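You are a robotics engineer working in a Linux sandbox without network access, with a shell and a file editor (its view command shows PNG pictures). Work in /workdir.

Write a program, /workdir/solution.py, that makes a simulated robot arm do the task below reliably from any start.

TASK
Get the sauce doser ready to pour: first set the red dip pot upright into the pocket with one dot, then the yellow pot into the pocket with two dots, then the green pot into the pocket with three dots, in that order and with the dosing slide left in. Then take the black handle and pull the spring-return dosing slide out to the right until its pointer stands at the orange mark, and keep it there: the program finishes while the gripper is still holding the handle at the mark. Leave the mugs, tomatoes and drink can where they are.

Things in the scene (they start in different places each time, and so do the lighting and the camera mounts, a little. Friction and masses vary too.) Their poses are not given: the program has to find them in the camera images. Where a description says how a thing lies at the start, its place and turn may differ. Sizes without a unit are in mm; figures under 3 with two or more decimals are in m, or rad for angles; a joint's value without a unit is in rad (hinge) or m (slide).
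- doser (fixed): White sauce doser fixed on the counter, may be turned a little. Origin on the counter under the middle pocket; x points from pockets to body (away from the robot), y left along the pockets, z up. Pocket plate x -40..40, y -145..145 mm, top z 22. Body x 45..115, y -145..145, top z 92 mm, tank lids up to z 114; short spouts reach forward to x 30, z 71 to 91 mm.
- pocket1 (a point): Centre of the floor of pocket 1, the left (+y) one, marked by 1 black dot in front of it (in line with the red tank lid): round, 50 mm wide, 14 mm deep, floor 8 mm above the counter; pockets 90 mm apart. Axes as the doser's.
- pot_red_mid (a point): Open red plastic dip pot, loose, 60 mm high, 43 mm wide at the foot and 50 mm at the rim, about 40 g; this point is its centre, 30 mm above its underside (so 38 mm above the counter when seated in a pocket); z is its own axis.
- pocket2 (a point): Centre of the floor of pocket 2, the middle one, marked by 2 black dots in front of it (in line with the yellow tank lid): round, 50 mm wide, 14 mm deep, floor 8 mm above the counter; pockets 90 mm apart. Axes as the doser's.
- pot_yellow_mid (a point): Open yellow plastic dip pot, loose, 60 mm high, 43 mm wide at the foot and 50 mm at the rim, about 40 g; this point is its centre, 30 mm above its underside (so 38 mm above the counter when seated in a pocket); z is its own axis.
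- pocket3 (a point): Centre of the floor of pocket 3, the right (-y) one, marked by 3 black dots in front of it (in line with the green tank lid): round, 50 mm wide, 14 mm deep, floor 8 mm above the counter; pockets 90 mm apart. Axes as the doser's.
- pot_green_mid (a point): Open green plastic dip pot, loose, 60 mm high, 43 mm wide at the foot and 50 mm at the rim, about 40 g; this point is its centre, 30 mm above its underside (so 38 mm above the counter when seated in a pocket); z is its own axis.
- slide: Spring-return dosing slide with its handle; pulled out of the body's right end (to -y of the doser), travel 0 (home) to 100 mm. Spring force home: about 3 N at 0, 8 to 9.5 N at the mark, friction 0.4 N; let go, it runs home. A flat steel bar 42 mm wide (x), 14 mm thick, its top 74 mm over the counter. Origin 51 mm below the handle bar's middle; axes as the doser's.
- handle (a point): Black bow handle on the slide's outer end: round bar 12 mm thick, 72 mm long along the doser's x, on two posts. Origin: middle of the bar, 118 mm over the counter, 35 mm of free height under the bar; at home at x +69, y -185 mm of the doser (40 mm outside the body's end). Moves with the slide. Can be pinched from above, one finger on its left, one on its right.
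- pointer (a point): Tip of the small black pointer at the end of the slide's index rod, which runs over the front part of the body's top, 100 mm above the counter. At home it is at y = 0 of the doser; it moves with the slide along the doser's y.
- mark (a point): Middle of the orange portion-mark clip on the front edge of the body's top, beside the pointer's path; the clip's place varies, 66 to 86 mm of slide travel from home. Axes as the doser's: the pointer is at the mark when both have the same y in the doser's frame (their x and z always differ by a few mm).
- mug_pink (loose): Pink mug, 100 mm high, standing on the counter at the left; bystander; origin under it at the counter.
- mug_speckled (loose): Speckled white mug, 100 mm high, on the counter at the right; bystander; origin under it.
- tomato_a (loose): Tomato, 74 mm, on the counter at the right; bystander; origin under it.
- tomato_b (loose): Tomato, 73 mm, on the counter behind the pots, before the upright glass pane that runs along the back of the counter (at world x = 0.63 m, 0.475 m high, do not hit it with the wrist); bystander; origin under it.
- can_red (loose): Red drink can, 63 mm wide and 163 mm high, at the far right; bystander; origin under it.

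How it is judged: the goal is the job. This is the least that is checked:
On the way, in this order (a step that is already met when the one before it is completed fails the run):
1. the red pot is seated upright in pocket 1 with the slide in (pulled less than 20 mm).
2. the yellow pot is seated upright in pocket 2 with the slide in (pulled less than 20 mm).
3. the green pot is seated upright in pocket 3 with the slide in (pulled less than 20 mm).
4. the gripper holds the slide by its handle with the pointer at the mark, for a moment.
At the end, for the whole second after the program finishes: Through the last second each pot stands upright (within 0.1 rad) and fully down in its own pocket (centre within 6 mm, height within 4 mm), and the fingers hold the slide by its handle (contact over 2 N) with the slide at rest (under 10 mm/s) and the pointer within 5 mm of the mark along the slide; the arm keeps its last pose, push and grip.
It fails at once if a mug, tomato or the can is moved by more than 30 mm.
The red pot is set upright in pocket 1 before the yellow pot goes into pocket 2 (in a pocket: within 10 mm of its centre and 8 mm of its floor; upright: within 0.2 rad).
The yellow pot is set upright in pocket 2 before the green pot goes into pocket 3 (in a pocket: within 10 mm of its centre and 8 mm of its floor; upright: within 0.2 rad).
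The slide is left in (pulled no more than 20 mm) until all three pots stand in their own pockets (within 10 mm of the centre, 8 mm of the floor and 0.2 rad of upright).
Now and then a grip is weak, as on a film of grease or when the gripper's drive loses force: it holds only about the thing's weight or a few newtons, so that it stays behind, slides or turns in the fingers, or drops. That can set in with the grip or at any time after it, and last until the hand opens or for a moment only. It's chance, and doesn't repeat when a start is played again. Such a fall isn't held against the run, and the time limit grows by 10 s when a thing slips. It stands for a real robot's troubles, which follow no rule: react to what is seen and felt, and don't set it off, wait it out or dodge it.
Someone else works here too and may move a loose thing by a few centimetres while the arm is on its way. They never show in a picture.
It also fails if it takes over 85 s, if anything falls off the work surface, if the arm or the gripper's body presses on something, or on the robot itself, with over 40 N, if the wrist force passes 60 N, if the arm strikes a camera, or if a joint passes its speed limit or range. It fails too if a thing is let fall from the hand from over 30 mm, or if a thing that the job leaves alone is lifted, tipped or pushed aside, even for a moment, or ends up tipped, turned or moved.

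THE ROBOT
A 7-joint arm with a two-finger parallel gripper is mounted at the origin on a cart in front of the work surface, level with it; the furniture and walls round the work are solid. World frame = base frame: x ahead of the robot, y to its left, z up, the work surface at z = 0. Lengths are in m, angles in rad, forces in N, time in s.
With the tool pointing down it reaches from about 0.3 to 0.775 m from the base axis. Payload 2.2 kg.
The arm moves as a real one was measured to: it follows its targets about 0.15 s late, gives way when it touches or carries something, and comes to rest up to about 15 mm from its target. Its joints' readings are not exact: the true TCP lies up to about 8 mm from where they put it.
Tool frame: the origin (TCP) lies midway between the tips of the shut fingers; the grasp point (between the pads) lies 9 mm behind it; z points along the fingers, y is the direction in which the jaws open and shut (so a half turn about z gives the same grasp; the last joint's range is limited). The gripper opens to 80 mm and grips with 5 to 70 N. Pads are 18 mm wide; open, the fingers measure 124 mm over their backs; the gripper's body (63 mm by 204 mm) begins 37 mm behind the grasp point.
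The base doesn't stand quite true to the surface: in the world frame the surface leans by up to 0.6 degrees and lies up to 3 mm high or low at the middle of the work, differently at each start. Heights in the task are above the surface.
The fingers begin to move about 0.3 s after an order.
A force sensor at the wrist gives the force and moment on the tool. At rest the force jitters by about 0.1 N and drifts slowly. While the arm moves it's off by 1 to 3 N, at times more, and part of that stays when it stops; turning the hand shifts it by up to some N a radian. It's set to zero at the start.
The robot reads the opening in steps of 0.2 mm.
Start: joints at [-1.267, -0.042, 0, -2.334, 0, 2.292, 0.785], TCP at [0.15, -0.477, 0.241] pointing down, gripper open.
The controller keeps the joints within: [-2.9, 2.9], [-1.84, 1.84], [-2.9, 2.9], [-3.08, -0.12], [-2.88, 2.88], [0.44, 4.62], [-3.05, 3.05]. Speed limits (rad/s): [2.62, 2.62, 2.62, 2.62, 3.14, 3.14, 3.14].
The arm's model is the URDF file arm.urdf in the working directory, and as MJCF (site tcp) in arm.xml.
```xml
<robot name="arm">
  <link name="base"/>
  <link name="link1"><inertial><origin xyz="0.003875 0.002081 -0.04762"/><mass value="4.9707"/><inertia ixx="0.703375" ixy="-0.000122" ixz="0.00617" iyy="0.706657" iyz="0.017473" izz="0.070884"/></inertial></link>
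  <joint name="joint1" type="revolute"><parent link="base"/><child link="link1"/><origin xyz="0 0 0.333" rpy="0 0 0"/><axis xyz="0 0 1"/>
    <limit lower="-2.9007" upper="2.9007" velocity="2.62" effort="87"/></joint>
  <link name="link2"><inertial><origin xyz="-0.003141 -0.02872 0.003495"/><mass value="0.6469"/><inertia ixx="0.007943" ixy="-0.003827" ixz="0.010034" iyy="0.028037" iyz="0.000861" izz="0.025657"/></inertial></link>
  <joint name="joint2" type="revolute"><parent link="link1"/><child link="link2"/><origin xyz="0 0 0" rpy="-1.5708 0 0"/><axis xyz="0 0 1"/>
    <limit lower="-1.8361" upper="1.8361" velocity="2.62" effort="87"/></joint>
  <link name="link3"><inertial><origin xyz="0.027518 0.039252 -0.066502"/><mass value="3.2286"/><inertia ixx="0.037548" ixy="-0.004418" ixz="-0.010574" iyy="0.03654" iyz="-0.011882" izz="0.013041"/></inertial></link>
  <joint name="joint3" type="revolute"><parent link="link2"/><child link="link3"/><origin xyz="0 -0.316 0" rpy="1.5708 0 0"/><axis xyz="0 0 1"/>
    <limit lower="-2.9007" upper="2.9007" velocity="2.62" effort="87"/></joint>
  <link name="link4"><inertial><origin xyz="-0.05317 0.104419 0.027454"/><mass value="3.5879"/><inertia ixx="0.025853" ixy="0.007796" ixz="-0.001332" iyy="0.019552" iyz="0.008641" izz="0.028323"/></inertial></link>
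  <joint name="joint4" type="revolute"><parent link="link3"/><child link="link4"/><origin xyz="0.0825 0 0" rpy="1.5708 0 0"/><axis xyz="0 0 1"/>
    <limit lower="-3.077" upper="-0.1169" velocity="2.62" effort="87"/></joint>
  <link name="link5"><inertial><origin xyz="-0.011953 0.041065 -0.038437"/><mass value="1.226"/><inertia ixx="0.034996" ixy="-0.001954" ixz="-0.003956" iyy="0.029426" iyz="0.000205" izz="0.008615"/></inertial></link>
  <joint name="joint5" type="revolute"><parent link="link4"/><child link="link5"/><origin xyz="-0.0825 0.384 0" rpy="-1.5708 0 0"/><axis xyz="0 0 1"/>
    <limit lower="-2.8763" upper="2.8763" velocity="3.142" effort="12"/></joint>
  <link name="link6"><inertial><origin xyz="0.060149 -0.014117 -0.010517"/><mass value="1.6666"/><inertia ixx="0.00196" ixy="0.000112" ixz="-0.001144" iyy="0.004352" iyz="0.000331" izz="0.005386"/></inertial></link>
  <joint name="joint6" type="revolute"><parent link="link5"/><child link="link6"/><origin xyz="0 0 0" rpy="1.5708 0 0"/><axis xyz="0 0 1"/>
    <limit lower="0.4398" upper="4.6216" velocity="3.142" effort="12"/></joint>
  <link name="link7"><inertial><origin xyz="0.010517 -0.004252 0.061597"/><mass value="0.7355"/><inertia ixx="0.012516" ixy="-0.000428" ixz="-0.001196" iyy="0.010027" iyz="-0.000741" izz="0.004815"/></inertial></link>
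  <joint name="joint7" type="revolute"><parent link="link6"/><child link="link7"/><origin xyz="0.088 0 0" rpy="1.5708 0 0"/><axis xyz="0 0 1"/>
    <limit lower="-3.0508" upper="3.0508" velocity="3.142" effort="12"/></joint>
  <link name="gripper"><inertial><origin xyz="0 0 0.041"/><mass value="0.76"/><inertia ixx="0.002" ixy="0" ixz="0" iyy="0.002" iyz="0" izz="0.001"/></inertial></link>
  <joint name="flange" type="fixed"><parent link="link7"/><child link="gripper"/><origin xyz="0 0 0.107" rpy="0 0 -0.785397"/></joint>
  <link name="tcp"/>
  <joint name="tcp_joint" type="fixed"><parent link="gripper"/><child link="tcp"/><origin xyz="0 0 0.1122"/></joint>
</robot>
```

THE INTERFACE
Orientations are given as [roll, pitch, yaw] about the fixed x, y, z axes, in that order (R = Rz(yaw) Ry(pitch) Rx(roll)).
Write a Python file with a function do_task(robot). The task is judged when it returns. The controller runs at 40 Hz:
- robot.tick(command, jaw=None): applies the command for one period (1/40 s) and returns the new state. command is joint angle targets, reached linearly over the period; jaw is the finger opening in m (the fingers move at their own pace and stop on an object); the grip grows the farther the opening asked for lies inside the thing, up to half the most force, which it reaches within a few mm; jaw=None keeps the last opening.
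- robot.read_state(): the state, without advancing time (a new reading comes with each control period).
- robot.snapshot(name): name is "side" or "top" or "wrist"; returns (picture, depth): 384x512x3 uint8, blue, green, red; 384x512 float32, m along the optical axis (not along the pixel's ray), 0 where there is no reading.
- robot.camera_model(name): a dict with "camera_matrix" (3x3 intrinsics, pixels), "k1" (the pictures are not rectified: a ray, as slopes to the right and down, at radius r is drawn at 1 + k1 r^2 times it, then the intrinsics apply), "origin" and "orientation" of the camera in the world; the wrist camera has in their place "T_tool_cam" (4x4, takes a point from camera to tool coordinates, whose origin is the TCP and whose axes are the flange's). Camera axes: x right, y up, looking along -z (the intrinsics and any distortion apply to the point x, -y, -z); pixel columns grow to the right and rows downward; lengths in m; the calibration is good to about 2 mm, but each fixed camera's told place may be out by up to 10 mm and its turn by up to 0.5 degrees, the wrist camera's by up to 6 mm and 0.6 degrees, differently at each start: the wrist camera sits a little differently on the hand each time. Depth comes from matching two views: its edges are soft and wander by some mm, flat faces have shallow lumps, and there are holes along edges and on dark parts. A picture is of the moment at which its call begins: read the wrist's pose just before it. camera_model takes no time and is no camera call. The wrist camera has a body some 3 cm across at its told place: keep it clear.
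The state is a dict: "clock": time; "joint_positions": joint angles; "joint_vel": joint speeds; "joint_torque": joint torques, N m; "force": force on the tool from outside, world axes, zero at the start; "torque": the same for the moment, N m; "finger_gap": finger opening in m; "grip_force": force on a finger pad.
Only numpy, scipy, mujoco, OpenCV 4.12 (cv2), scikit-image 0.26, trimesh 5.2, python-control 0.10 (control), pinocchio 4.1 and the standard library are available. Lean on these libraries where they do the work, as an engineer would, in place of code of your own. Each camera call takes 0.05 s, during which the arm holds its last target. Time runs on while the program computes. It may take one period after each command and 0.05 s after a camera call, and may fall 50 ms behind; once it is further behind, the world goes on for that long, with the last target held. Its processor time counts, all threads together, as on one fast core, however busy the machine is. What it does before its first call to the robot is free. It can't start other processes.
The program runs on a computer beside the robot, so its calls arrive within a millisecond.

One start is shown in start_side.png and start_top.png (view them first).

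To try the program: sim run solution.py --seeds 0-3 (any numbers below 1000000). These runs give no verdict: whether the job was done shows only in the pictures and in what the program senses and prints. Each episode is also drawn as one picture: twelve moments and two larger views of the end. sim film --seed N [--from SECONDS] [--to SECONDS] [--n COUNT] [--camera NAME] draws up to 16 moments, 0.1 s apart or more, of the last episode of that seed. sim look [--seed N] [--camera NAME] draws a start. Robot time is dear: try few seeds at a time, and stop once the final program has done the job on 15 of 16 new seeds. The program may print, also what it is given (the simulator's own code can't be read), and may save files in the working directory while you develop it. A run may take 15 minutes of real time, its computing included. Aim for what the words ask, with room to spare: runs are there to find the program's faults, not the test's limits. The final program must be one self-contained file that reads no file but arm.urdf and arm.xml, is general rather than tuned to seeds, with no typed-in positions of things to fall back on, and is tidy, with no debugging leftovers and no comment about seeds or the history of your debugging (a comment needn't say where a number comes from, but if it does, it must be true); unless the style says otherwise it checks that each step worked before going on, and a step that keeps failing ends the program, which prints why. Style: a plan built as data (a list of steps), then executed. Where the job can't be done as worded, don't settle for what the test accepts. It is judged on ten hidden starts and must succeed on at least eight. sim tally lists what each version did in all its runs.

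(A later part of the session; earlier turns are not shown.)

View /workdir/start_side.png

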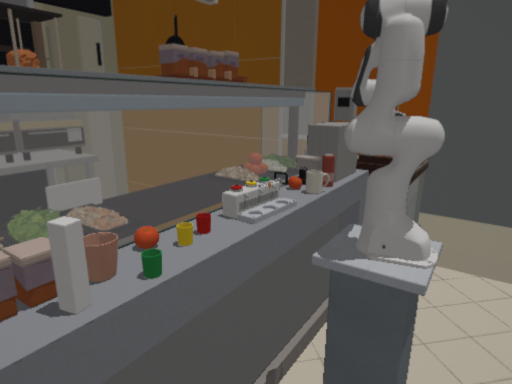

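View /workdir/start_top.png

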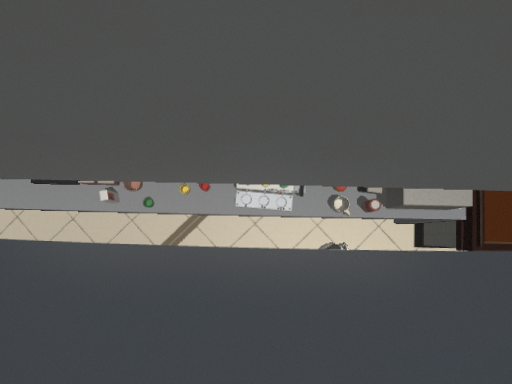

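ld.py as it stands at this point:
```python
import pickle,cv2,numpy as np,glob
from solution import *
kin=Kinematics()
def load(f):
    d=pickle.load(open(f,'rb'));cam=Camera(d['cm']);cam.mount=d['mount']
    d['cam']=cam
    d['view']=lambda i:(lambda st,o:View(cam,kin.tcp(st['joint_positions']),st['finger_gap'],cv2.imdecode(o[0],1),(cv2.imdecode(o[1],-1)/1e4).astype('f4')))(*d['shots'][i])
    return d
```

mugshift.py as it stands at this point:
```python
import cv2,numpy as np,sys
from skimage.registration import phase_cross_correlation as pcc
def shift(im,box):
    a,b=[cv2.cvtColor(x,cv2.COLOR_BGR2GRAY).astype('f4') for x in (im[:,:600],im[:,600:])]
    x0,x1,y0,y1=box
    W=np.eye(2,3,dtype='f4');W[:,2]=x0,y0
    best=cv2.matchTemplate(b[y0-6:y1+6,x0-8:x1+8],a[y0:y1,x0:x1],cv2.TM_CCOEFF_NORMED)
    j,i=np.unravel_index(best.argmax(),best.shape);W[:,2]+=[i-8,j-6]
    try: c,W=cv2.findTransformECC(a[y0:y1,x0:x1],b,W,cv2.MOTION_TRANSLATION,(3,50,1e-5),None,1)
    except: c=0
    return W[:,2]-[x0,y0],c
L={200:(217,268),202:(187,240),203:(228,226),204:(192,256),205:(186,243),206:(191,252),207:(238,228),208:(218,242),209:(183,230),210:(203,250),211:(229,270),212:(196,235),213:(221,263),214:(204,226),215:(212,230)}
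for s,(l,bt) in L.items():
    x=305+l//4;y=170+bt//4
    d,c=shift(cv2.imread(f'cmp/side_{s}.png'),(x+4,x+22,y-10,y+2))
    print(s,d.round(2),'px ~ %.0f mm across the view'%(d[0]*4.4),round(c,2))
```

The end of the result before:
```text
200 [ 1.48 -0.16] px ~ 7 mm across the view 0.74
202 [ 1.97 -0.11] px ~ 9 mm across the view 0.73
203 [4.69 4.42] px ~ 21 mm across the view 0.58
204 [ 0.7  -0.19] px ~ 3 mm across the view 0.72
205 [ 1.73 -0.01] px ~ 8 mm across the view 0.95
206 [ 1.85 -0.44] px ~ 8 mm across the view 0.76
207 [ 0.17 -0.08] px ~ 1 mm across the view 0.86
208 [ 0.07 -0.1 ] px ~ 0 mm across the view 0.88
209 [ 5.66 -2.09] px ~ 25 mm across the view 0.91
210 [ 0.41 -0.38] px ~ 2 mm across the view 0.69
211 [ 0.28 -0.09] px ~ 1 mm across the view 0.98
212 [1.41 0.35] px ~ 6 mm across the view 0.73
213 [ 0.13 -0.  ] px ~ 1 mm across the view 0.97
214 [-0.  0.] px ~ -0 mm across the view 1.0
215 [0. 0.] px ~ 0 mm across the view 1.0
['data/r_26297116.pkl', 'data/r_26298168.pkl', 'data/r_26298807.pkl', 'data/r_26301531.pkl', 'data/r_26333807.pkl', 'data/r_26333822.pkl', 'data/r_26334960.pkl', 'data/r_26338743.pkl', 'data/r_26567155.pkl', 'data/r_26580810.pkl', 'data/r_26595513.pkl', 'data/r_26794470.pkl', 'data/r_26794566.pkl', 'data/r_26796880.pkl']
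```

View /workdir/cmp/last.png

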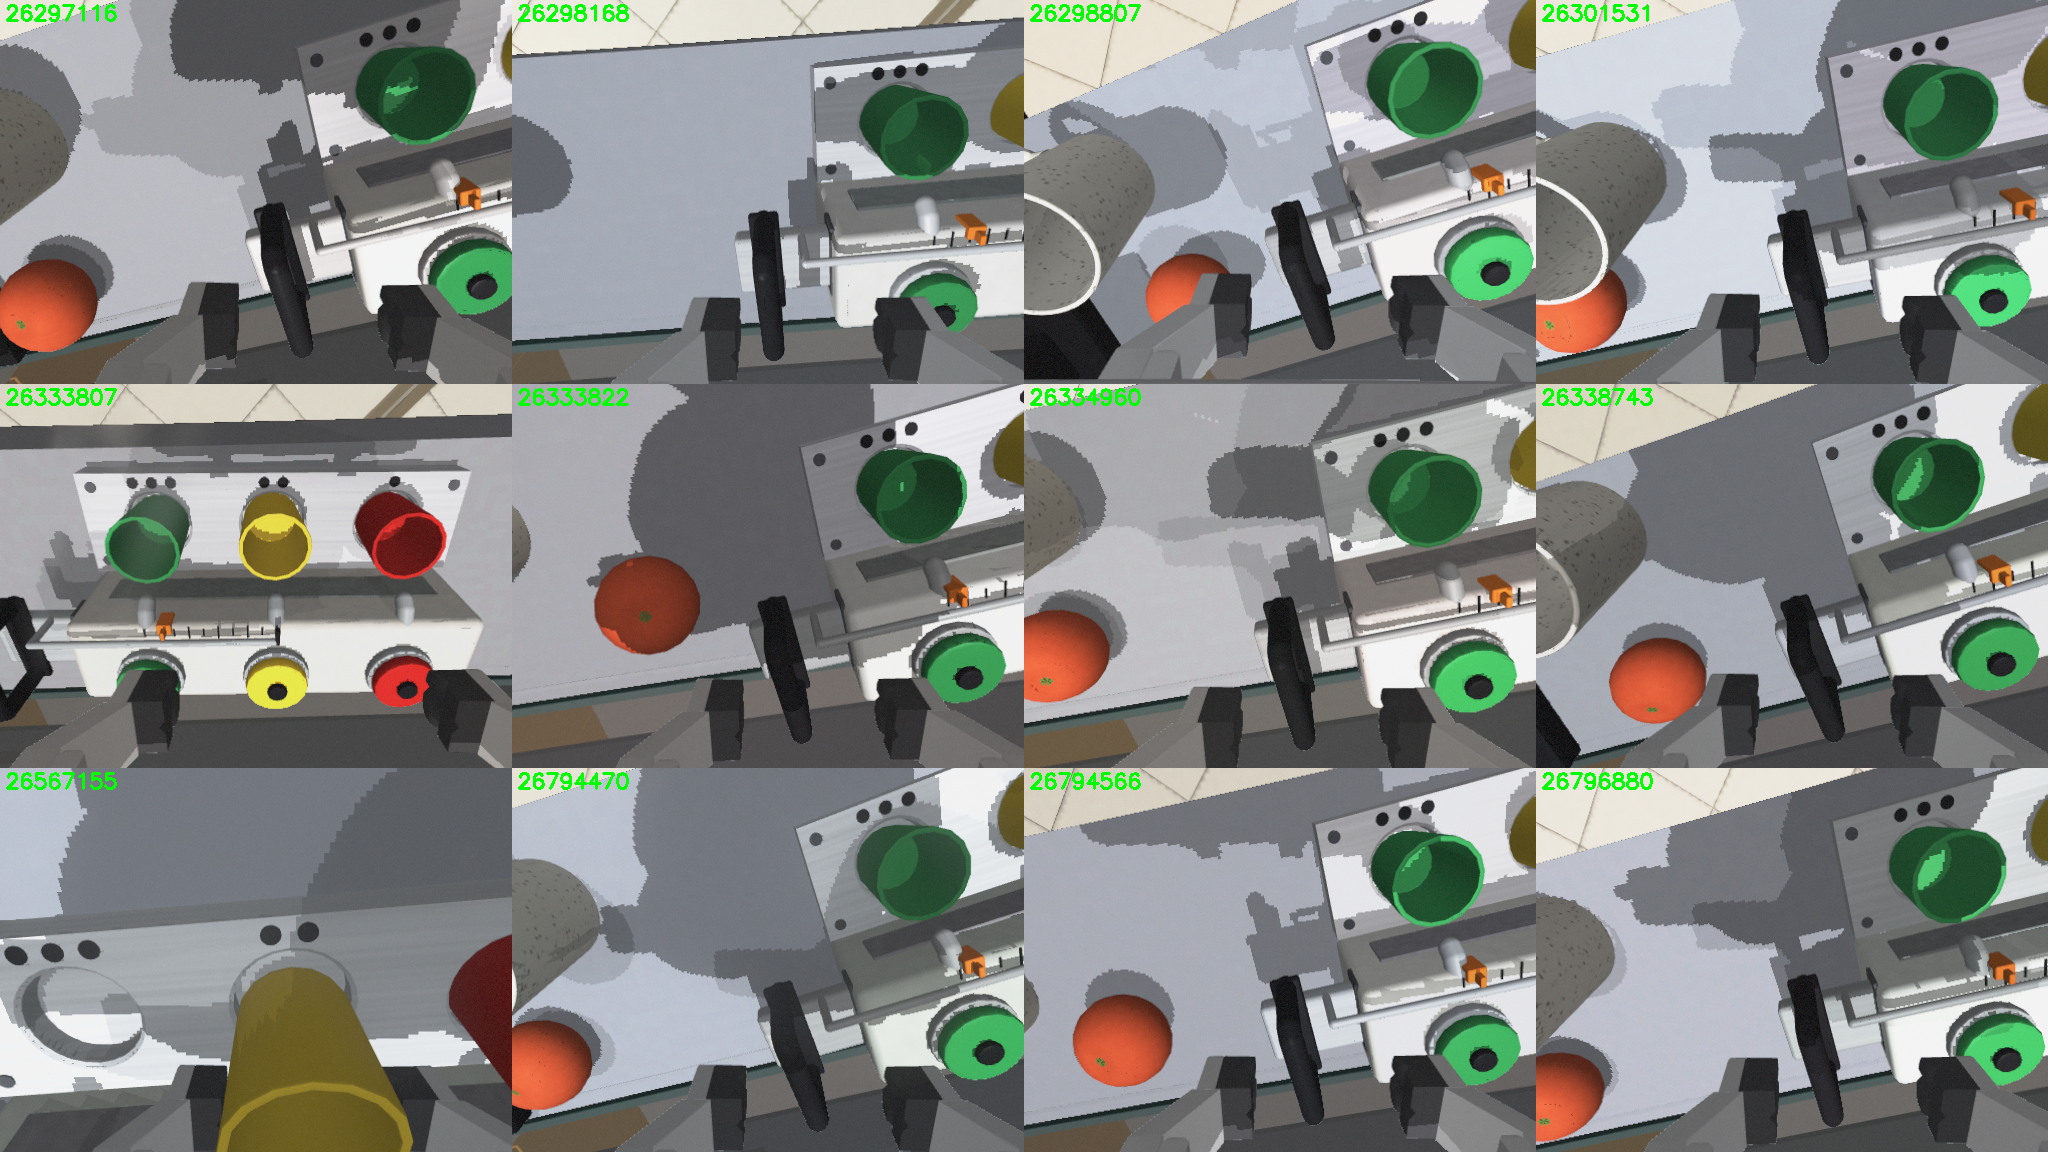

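```bash
cd /workdir; cp solution.py solution_v20.bak; cat solution.py wrap.txt > dev.py; cat >> dev.py <<'E'
TMAX=60
SWEEP=SWEEP[:2]
def path_views(job):
    for eye,tilt in (([0.0,-0.22,0.30],0.1),([0.0,-0.20,0.26],0.1),([-0.03,-0.235,0.26],0.17)):
        e=job.over_doser(eye)
        job.travel(pose_putting(job.camera.mount[:3,3],e[:3],e[3],tilt))
        job.look()
    print('mark',job.mark_travel)
PLAN[:]=[PLAN[0],PLAN[1],PLAN[-2],("path",path_views,(),1)]
E
sim run dev.py --seeds 200,202,203,205,206,207,209,210,212 2>&1 | grep -v "done$"
```

```text
seed 200: ran (10.02 s)
  peaks (forces smoothed over 0.04 s; joint_speed as a share of its limit): {'wrist_N': 2.77, 'joint_speed': 0.55}
  printed:
    [  3.8 s] camera mount corrected by [-1.2  3.4 -2.6] mm
    [  6.2 s] the mark is at 74.7 mm of travel
    mark 0.07470397963318424
    data/r_27713124.pkl
seed 202: ran (10.15 s)
  peaks (forces smoothed over 0.04 s; joint_speed as a share of its limit): {'wrist_N': 2.71, 'joint_speed': 0.61}
  printed:
    [  3.8 s] camera mount corrected by [ 4.3  4.5 -2.1] mm
    [  6.3 s] the mark is at 76.7 mm of travel
    mark 0.07673431747679776
    data/r_27713302.pkl
seed 203: ran (9.95 s)
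  peaks (forces smoothed over 0.04 s; joint_speed as a share of its limit): {'wrist_N': 2.73, 'joint_speed': 0.55}
  printed:
    [  3.8 s] camera mount corrected by [ 2.   0.9 -6. ] mm
    [  6.1 s] the mark is at 68.4 mm of travel
    mark 0.06838112074516951
    data/r_27713433.pkl
seed 205: ran (10.07 s, 0.05 s of it while the program computed)
  peaks (forces smoothed over 0.04 s; joint_speed as a share of its limit): {'wrist_N': 2.79, 'joint_speed': 0.55}
  printed:
    [  3.8 s] camera mount corrected by [-4.9  4.7  1.6] mm
    [  6.2 s] the mark is at 82.5 mm of travel
    mark 0.08254611652894064
    data/r_27713227.pkl
seed 206: ran (10.1 s, 0.05 s of it while the program computed)
  peaks (forces smoothed over 0.04 s; joint_speed as a share of its limit): {'wrist_N': 2.73, 'joint_speed': 0.55}
  printed:
    [  3.8 s] camera mount corrected by [-2.3  2.5 -2.5] mm
    [  6.2 s] the mark is at 83.3 mm of travel
    mark 0.08329679549823402
    data/r_27720463.pkl
seed 207: ran (10.12 s)
  peaks (forces smoothed over 0.04 s; joint_speed as a share of its limit): {'wrist_N': 2.74, 'joint_speed': 0.6}
  printed:
    [  3.8 s] camera mount corrected by [-4.7  5.1 -0.7] mm
    [  6.2 s] the mark is at 75.7 mm of travel
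    mark 0.07568095385952262
    data/r_27721608.pkl
seed 209: ran (10.02 s, 0.05 s of it while the program computed)
  peaks (forces smoothed over 0.04 s; joint_speed as a share of its limit): {'wrist_N': 2.75, 'joint_speed': 0.55}
  printed:
    [  3.8 s] camera mount corrected by [0.1 3.1 2.3] mm
    [  6.1 s] the mark is at 70.5 mm of travel
    mark 0.07051384767043611
    data/r_27719639.pkl
seed 210: ran (10.02 s)
  peaks (forces smoothed over 0.04 s; joint_speed as a share of its limit): {'wrist_N': 2.71, 'joint_speed': 0.56}
  printed:
    [  3.8 s] camera mount corrected by [ 4.  -1.5 -0.6] mm
    [  6.2 s] the mark is at 73.9 mm of travel
    mark 0.07394944540735868
    data/r_27720161.pkl
seed 212: ran (10.17 s, 0.05 s of it while the program computed)
  peaks (forces smoothed over 0.04 s; joint_speed as a share of its limit): {'wrist_N': 2.74, 'joint_speed': 0.62}
  printed:
    [  3.8 s] camera mount corrected by [4.9 4.9 1.6] mm
    [  6.2 s] the mark is at 82.5 mm of travel
    mark 0.08246729547079906
    data/r_27725900.pkl
seed 200 drawn, picture: /workdir/pics/film_94_200.png
seed 202 drawn, picture: /workdir/pics/film_94_202.png
seed 203 drawn, picture: /workdir/pics/film_94_203.png
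seed 205 drawn, picture: /workdir/pics/film_94_205.png
seed 206 drawn, picture: /workdir/pics/film_94_206.png
seed 207 drawn, picture: /workdir/pics/film_94_207.png
seed 209 drawn, picture: /workdir/pics/film_94_209.png
seed 210 drawn, picture: /workdir/pics/film_94_210.png
seed 212 drawn, picture: /workdir/pics/film_94_212.png
9 run
```

```bash
cd /workdir; cat > pv.py <<'E'
from ld import *
F={200:27713124,202:27713302,203:27713433,205:27713227,206:27720463,207:27721608,209:27719639,210:27720161,212:27725900}
M={200:74.7,202:76.7,203:68.4,205:82.5,206:83.3,207:75.7,209:70.5,210:73.9,212:82.5}
D={s:load(f'data/r_{f}.pkl') for s,f in F.items()}
E
python3 -c "
from pv import *
rows=[]
for s in (200,202,209,210):
    d=D[s];t=[]
    for i in (-3,-2,-1):
        v=d['view'](i);p=v.picture.copy()
        try: T=refine_doser(v,d['doser']);print(s,i,(apply(np.linalg.inv(d['doser'])@T,HANDLE)-HANDLE).round(4))
        except StepFailed: T=d['doser'];print(s,i,'nodots')
        for u in v.project(apply(T,lattice((.033,.105),(-.191,-.179),(.074,.074),step=.006))): cv2.circle(p,tuple(u.round().astype(int)),1,(0,255,0),-1)
        t.append(p)
    t.append(cv2.applyColorMap(np.clip((d['view'](-2).depth-.1)*1200,0,255).astype('u1'),cv2.COLORMAP_TURBO))
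    rows.append(np.hstack(t))
cv2.imwrite('cmp/pv.png',np.vstack(rows))
"
```

View /workdir/cmp/pv.png

```text
200 -3 nodots
200 -2 nodots
200 -1 nodots
202 -3 nodots
202 -2 nodots
202 -1 nodots
209 -3 nodots
209 -2 nodots
209 -1 nodots
210 -3 nodots
210 -2 nodots
210 -1 nodots
```

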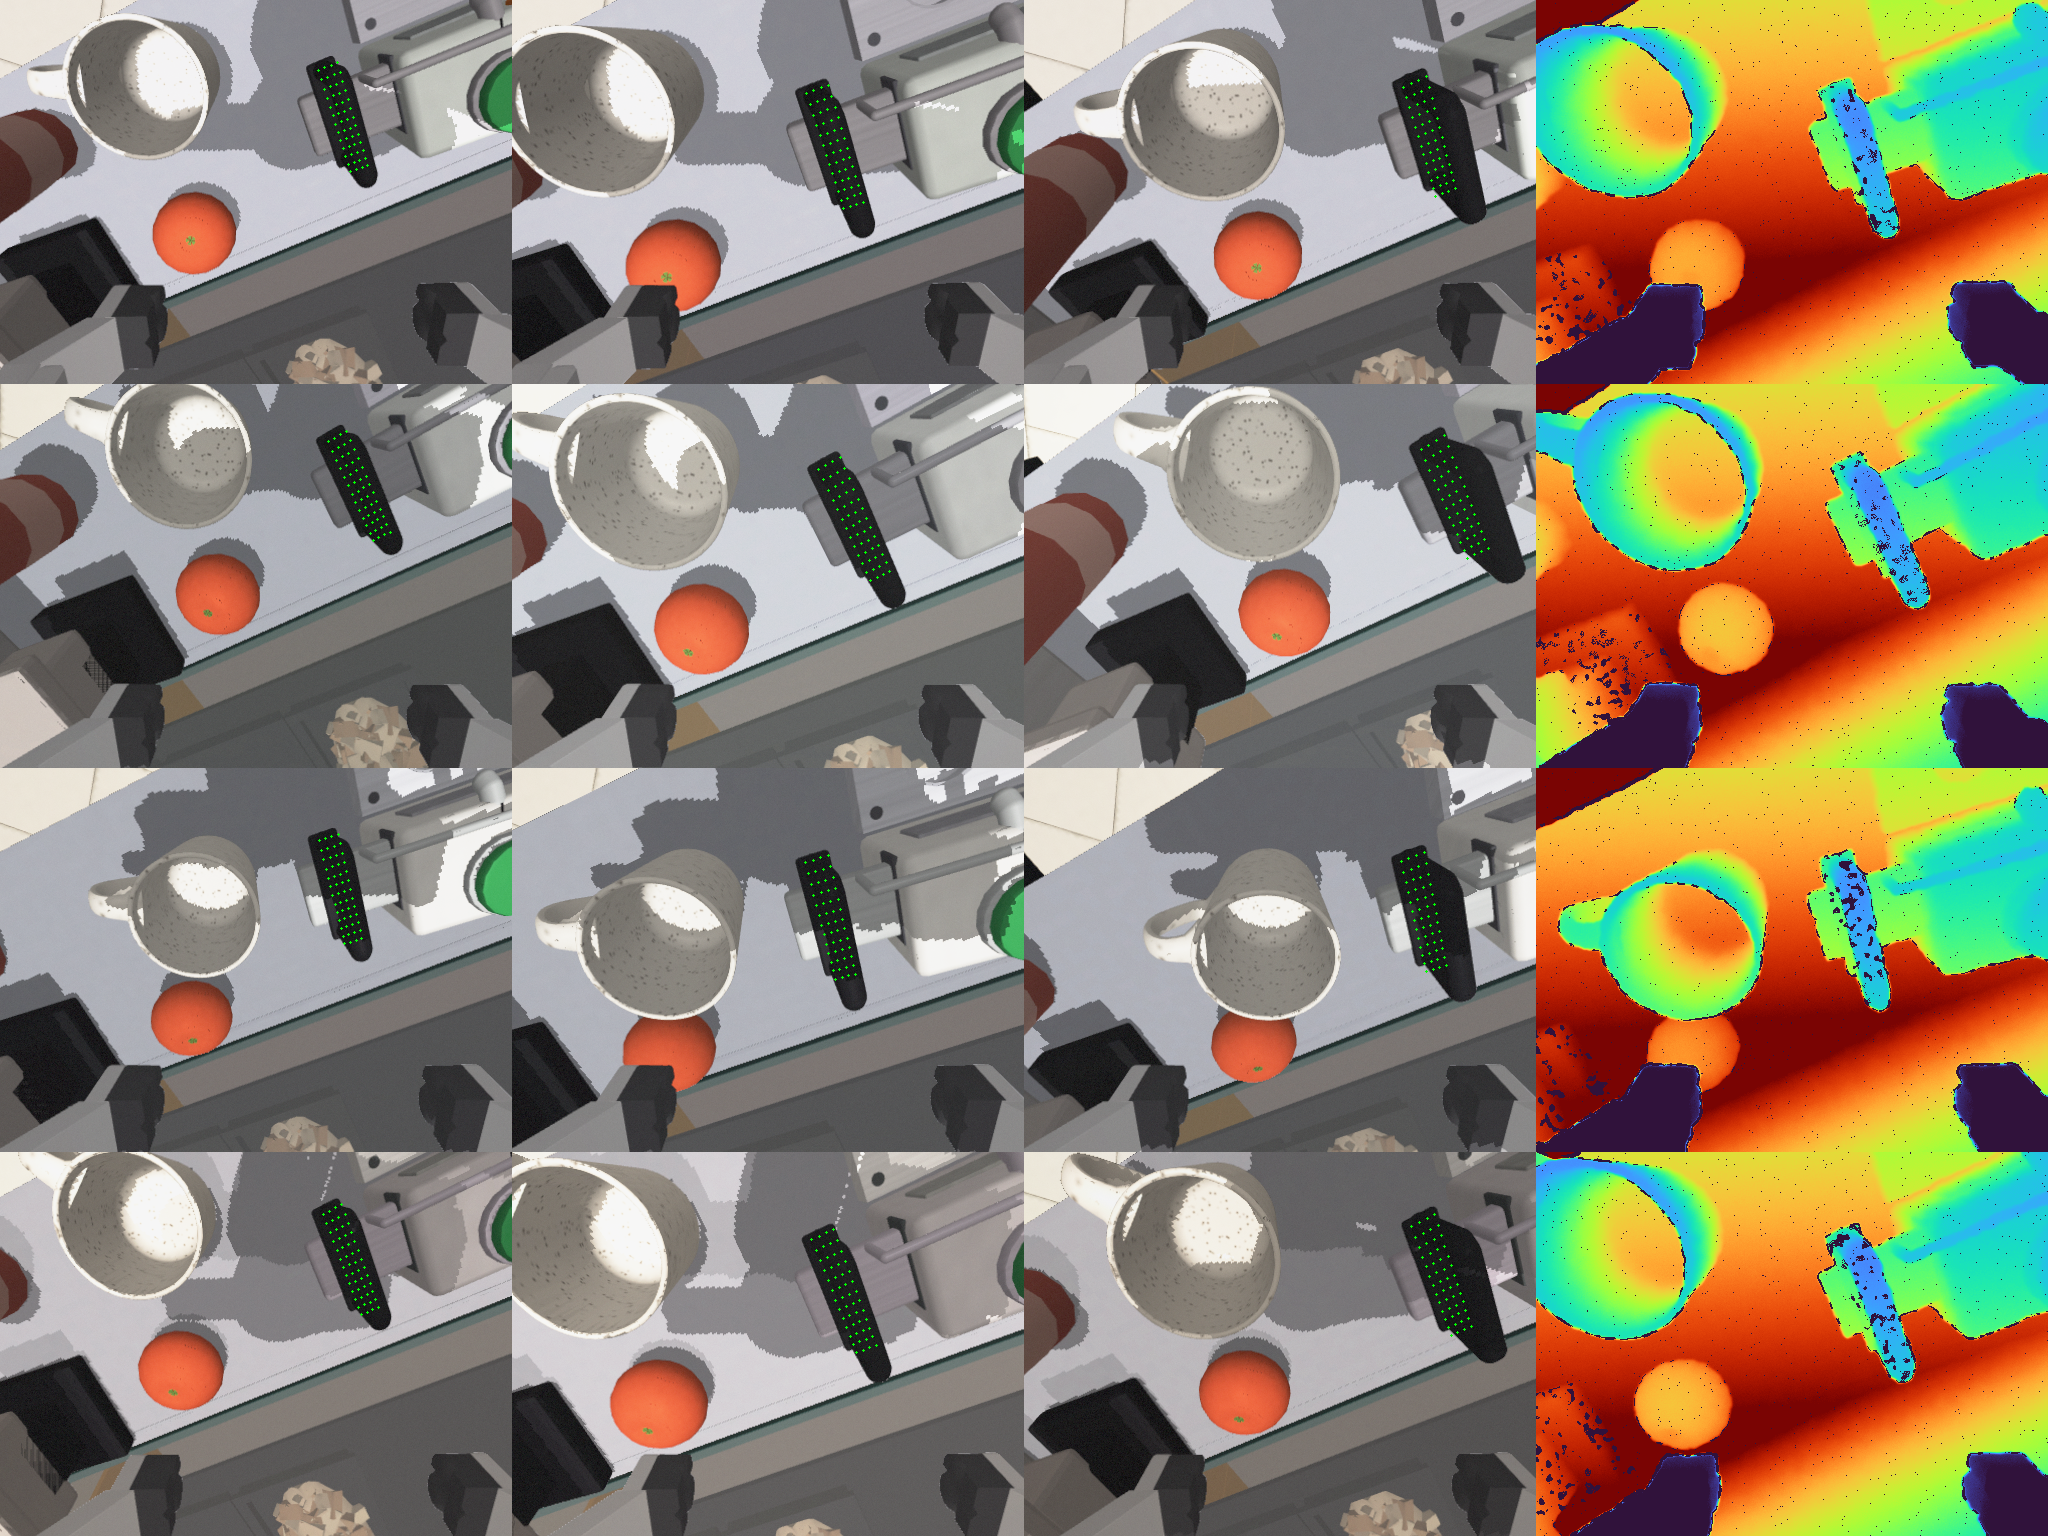

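```bash
cd /workdir; python3 -c "
from pv import *
def cloud(v):
    depth = cv2.medianBlur(v.depth, 3)
    ok=(cv2.morphologyEx(depth, cv2.MORPH_GRADIENT, np.ones((3, 3))) < 0.008)&(cv2.dilate(v.hand,np.ones((13,13)))==0)
    return v.points(ok)
t=[]
for s,d in D.items():
    P=apply(np.linalg.inv(d['doser']),cloud(d['view'](-1)))*1e3
    P=P[(P[:,2]>45)&(P[:,2]<135)];P=P[np.argsort(P[:,2])]
    im=np.full((560,660,3),255,'u1');k=3.2
    px=lambda x,y:(int((y+360)*k),int((x+50)*k))
    col=cv2.applyColorMap(np.clip((P[:,2]-45)*3,0,255).astype('u1'),cv2.COLORMAP_TURBO)[:,0]
    for p,c in zip(P,col): cv2.circle(im,px(p[0],p[1]),1,c.tolist(),-1)
    for m in (0,M[s]):
        cv2.rectangle(im,px(32,-192-m),px(106,-178),(0,0,0));cv2.rectangle(im,px(48,-200-m),px(90,-145),(0,0,0))
    cv2.putText(im,str(s),(5,25),0,1,(0,0,0),2);t.append(im)
    tom=apply(np.linalg.inv(d['doser']),d['view'](-1).points(cv2.erode(cv2.inRange(d['view'](-1).hsv,(3,150,90),(12,255,255)),np.ones((7,7)))))*1e3
    tom=tom[(tom[:,0]>40)&(tom[:,0]<150)&(tom[:,1]>-380)&(tom[:,2]<80)]
    bar=P[(abs(P[:,0]-69)<12)&(P[:,1]>-172)&(P[:,1]<-152)&(P[:,2]<85)]
    print(s,'tomato top',np.percentile(tom[:,2],98).round(1),np.median(tom,0).round(),'bar top',np.median(bar[:,2]).round(1) if len(bar) else None)
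cv2.imwrite('cmp/pc.png',np.vstack([np.hstack(t[i:i+3]) for i in (0,3,6)]))
"
```

View /workdir/cmp/pc.png

```text
200 tomato top 60.4 [ 113. -319.   51.] bar top 71.6
202 tomato top 61.1 [  90. -309.   53.] bar top 72.2
203 tomato top 61.0 [  98. -348.   53.] bar top 71.3
205 tomato top 60.9 [  85. -333.   53.] bar top 71.9
206 tomato top 58.2 [ 101. -286.   52.] bar top 70.4
207 tomato top 59.6 [  60. -285.   52.] bar top 69.9
209 tomato top 59.4 [ 135. -328.   51.] bar top 70.6
210 tomato top 60.9 [  91. -330.   53.] bar top 71.6
212 tomato top 59.7 [  91. -320.   52.] bar top 70.3
```

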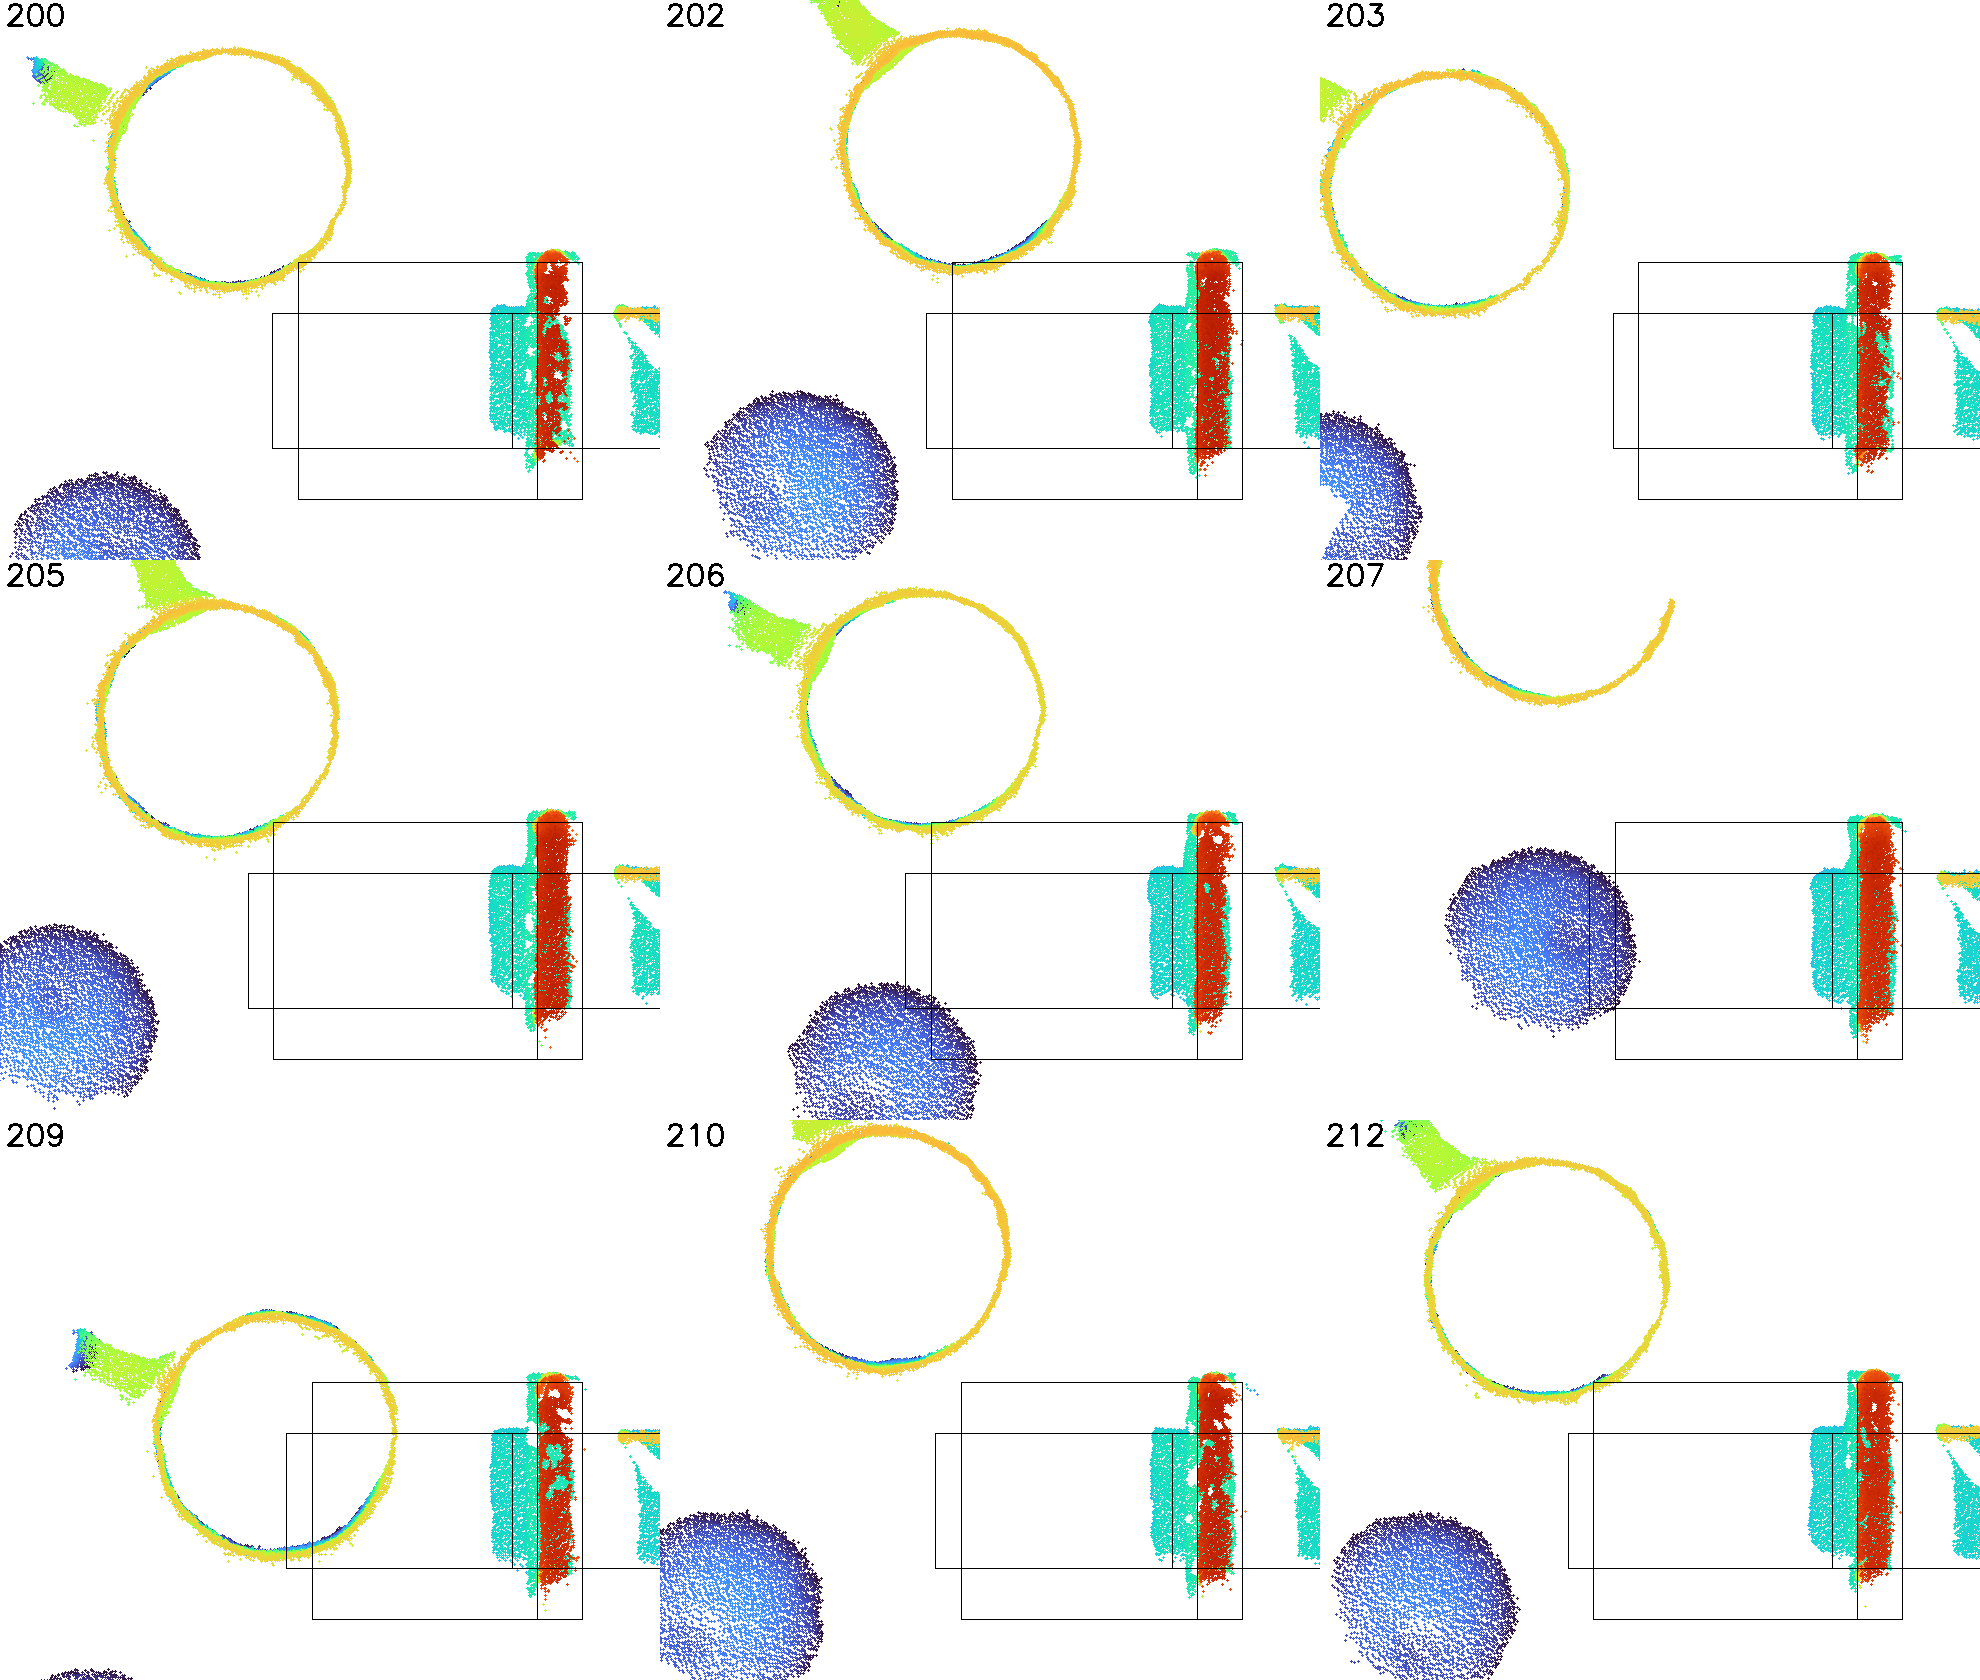

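```bash
cd /workdir; python3 -c "
from pv import *
def cloud(v):
    depth = cv2.medianBlur(v.depth, 3)
    ok=(cv2.morphologyEx(depth, cv2.MORPH_GRADIENT, np.ones((3, 3))) < 0.008)&(cv2.dilate(v.hand,np.ones((13,13)))==0)
    return v.points(ok)
for s,d in D.items():
  for i in (-3,-1):
    P=apply(np.linalg.inv(d['doser']),cloud(d['view'](i)))*1e3
    x,y,z=P.T
    ctr=z[(abs(z)<10)&(abs(x-60)<30)&(y<-205)&(y>-260)]
    bar=P[(abs(x-66)<14)&(y>-215)&(y<-198)&(z>62)&(z<85)]
    ft=P[(x>20)&(x<42)&(y>-205)&(y<-170)&(z>62)&(z<85)]
    h=P[(y>-200)&(y<-170)&(z>110)&(z<135)&(x>20)&(x<110)]
    mug=z[(y<-215)&(z>90)&(z<110)&(x<60)&(y>-340)]
    print(s,'counter %.1f bar top %.1f end %.1f | foot x %.1f y %.1f z %.1f| handle top %.1f y %.1f x %.1f..%.1f| mug %.1f'%(np.median(ctr),np.median(bar[:,2]),np.percentile(bar[:,1],2),np.percentile(ft[:,0],2),np.percentile(ft[:,1],2),np.percentile(ft[:,2],60),np.percentile(h[:,2],85),np.median(h[:,1]),*np.percentile(h[:,0],[1,99]),np.percentile(mug,90)))
for f in sorted(glob.glob('data/r_26*.pkl')):
    d=load(f)
    if len(d['shots'])<16: continue
    v=d['view'](-1)
    tom=apply(np.linalg.inv(d['doser']),v.points(cv2.erode(cv2.inRange(v.hsv,(3,150,90),(12,255,255)),np.ones((7,7)))))*1e3
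    tom=tom[(tom[:,1]<-200)&(tom[:,2]<80)]
    if len(tom): print(f,np.percentile(tom[:,2],98).round(1),np.median(tom[tom[:,2]>np.percentile(tom[:,2],70)],0).round())
"
for s in 30 31 32 33 34 35 36 37; do o=$(sim film --seed $s --n 2 --camera side); cp $(echo "$o" | grep -o '[^ ]*\.png' | head -1) cmp/side_$s.png; done
python3 -c "
import cv2,numpy as np
t=[]
for s in list(range(30,38))+[207,206]:
    im=cv2.imread(f'cmp/side_{s}.png');a,b=im[:,:600],im[:,600:]
    r=(slice(185,245),slice(310,400))
    p=[cv2.resize(x[r],None,fx=5,fy=5,interpolation=cv2.INTER_CUBIC) for x in (a,b)]
    o=np.clip(np.hstack(p)*1.4,0,255).astype(np.uint8)
    for x in range(0,900,50): o[:,x]=o[:,x]//2+[0,127,0]
    cv2.putText(o,str(s),(10,30),0,1,(0,255,0),2);t.append(o)
cv2.imwrite('cmp/z2.png',np.vstack([np.hstack(t[i:i+2]) for i in (0,2,4,6,8)]))
"
```

View /workdir/cmp/z2.png

```text
200 counter -0.8 bar top 72.6 end -208.2 | foot x 28.8 y -196.7 z 76.2| handle top 122.6 y -189.2 x 29.1..93.6| mug 100.1
200 counter -1.6 bar top 71.7 end -206.7 | foot x 28.7 y -195.1 z 76.9| handle top 121.7 y -188.6 x 29.4..91.3| mug 99.2
202 counter -0.2 bar top 73.1 end -208.0 | foot x 28.2 y -196.7 z 76.9| handle top 123.1 y -189.9 x 28.8..93.0| mug 101.2
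202 counter -1.1 bar top 72.3 end -206.5 | foot x 28.2 y -195.1 z 77.2| handle top 122.5 y -188.1 x 29.9..92.1| mug 100.7
203 counter -1.3 bar top 72.1 end -207.4 | foot x 29.7 y -196.6 z 76.4| handle top 122.3 y -189.1 x 29.9..94.8| mug 101.1
203 counter -2.0 bar top 71.6 end -206.1 | foot x 29.2 y -194.9 z 76.6| handle top 121.6 y -187.9 x 30.3..93.1| mug 100.2
205 counter -0.7 bar top 72.7 end -208.0 | foot x 28.7 y -197.4 z 76.7| handle top 122.7 y -189.7 x 29.3..92.8| mug 100.5
205 counter -1.4 bar top 71.9 end -206.9 | foot x 28.3 y -195.0 z 76.8| handle top 122.0 y -188.1 x 29.4..92.6| mug 99.7
206 counter -2.9 bar top 71.1 end -208.0 | foot x 27.9 y -196.9 z 75.2| handle top 121.4 y -189.9 x 29.8..94.1| mug 98.7
206 counter -3.4 bar top 70.6 end -206.9 | foot x 29.1 y -195.6 z 75.3| handle top 120.8 y -188.6 x 29.9..93.0| mug 98.1
207 counter -2.3 bar top 71.3 end -207.6 | foot x 29.9 y -196.3 z 75.5| handle top 121.5 y -188.5 x 30.9..95.2| mug 101.5
207 counter -3.1 bar top 70.5 end -206.0 | foot x 29.8 y -194.6 z 75.9| handle top 120.7 y -187.1 x 31.4..94.4| mug 100.5
209 counter -1.9 bar top 71.6 end -207.7 | foot x 29.6 y -196.1 z 75.7| handle top 121.8 y -188.9 x 30.2..94.5| mug 99.7
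209 counter -2.6 bar top 70.9 end -206.3 | foot x 29.4 y -195.0 z 76.3| handle top 121.2 y -187.3 x 30.5..94.3| mug 99.1
210 counter -0.8 bar top 72.7 end -207.7 | foot x 29.0 y -196.6 z 76.7| handle top 122.8 y -189.0 x 29.8..92.9| mug 101.7
210 counter -1.6 bar top 71.8 end -206.3 | foot x 29.3 y -194.6 z 76.7| handle top 122.1 y -187.5 x 30.3..93.1| mug 100.9
212 counter -2.7 bar top 71.2 end -207.6 | foot x 28.7 y -196.2 z 74.6| handle top 121.2 y -189.2 x 29.3..93.1| mug 99.1
212 counter -3.2 bar top 70.4 end -206.7 | foot x 28.4 y -194.8 z 74.9| handle top 120.8 y -187.4 x 29.2..91.9| mug 98.5
data/r_26297116.pkl 66.4 [  89. -372.   64.]
data/r_26298807.pkl 61.6 [  89. -290.   59.]
data/r_26301531.pkl 65.1 [ 100. -365.   63.]
data/r_26333822.pkl 62.7 [  38. -281.   61.]
data/r_26334960.pkl 62.8 [  58. -358.   59.]
data/r_26338743.pkl 63.6 [  79. -315.   61.]
data/r_26794470.pkl 64.5 [  56. -378.   62.]
data/r_26794566.pkl 63.9 [  75. -314.   61.]
data/r_26796880.pkl 60.6 [ 110. -399.   57.]
```

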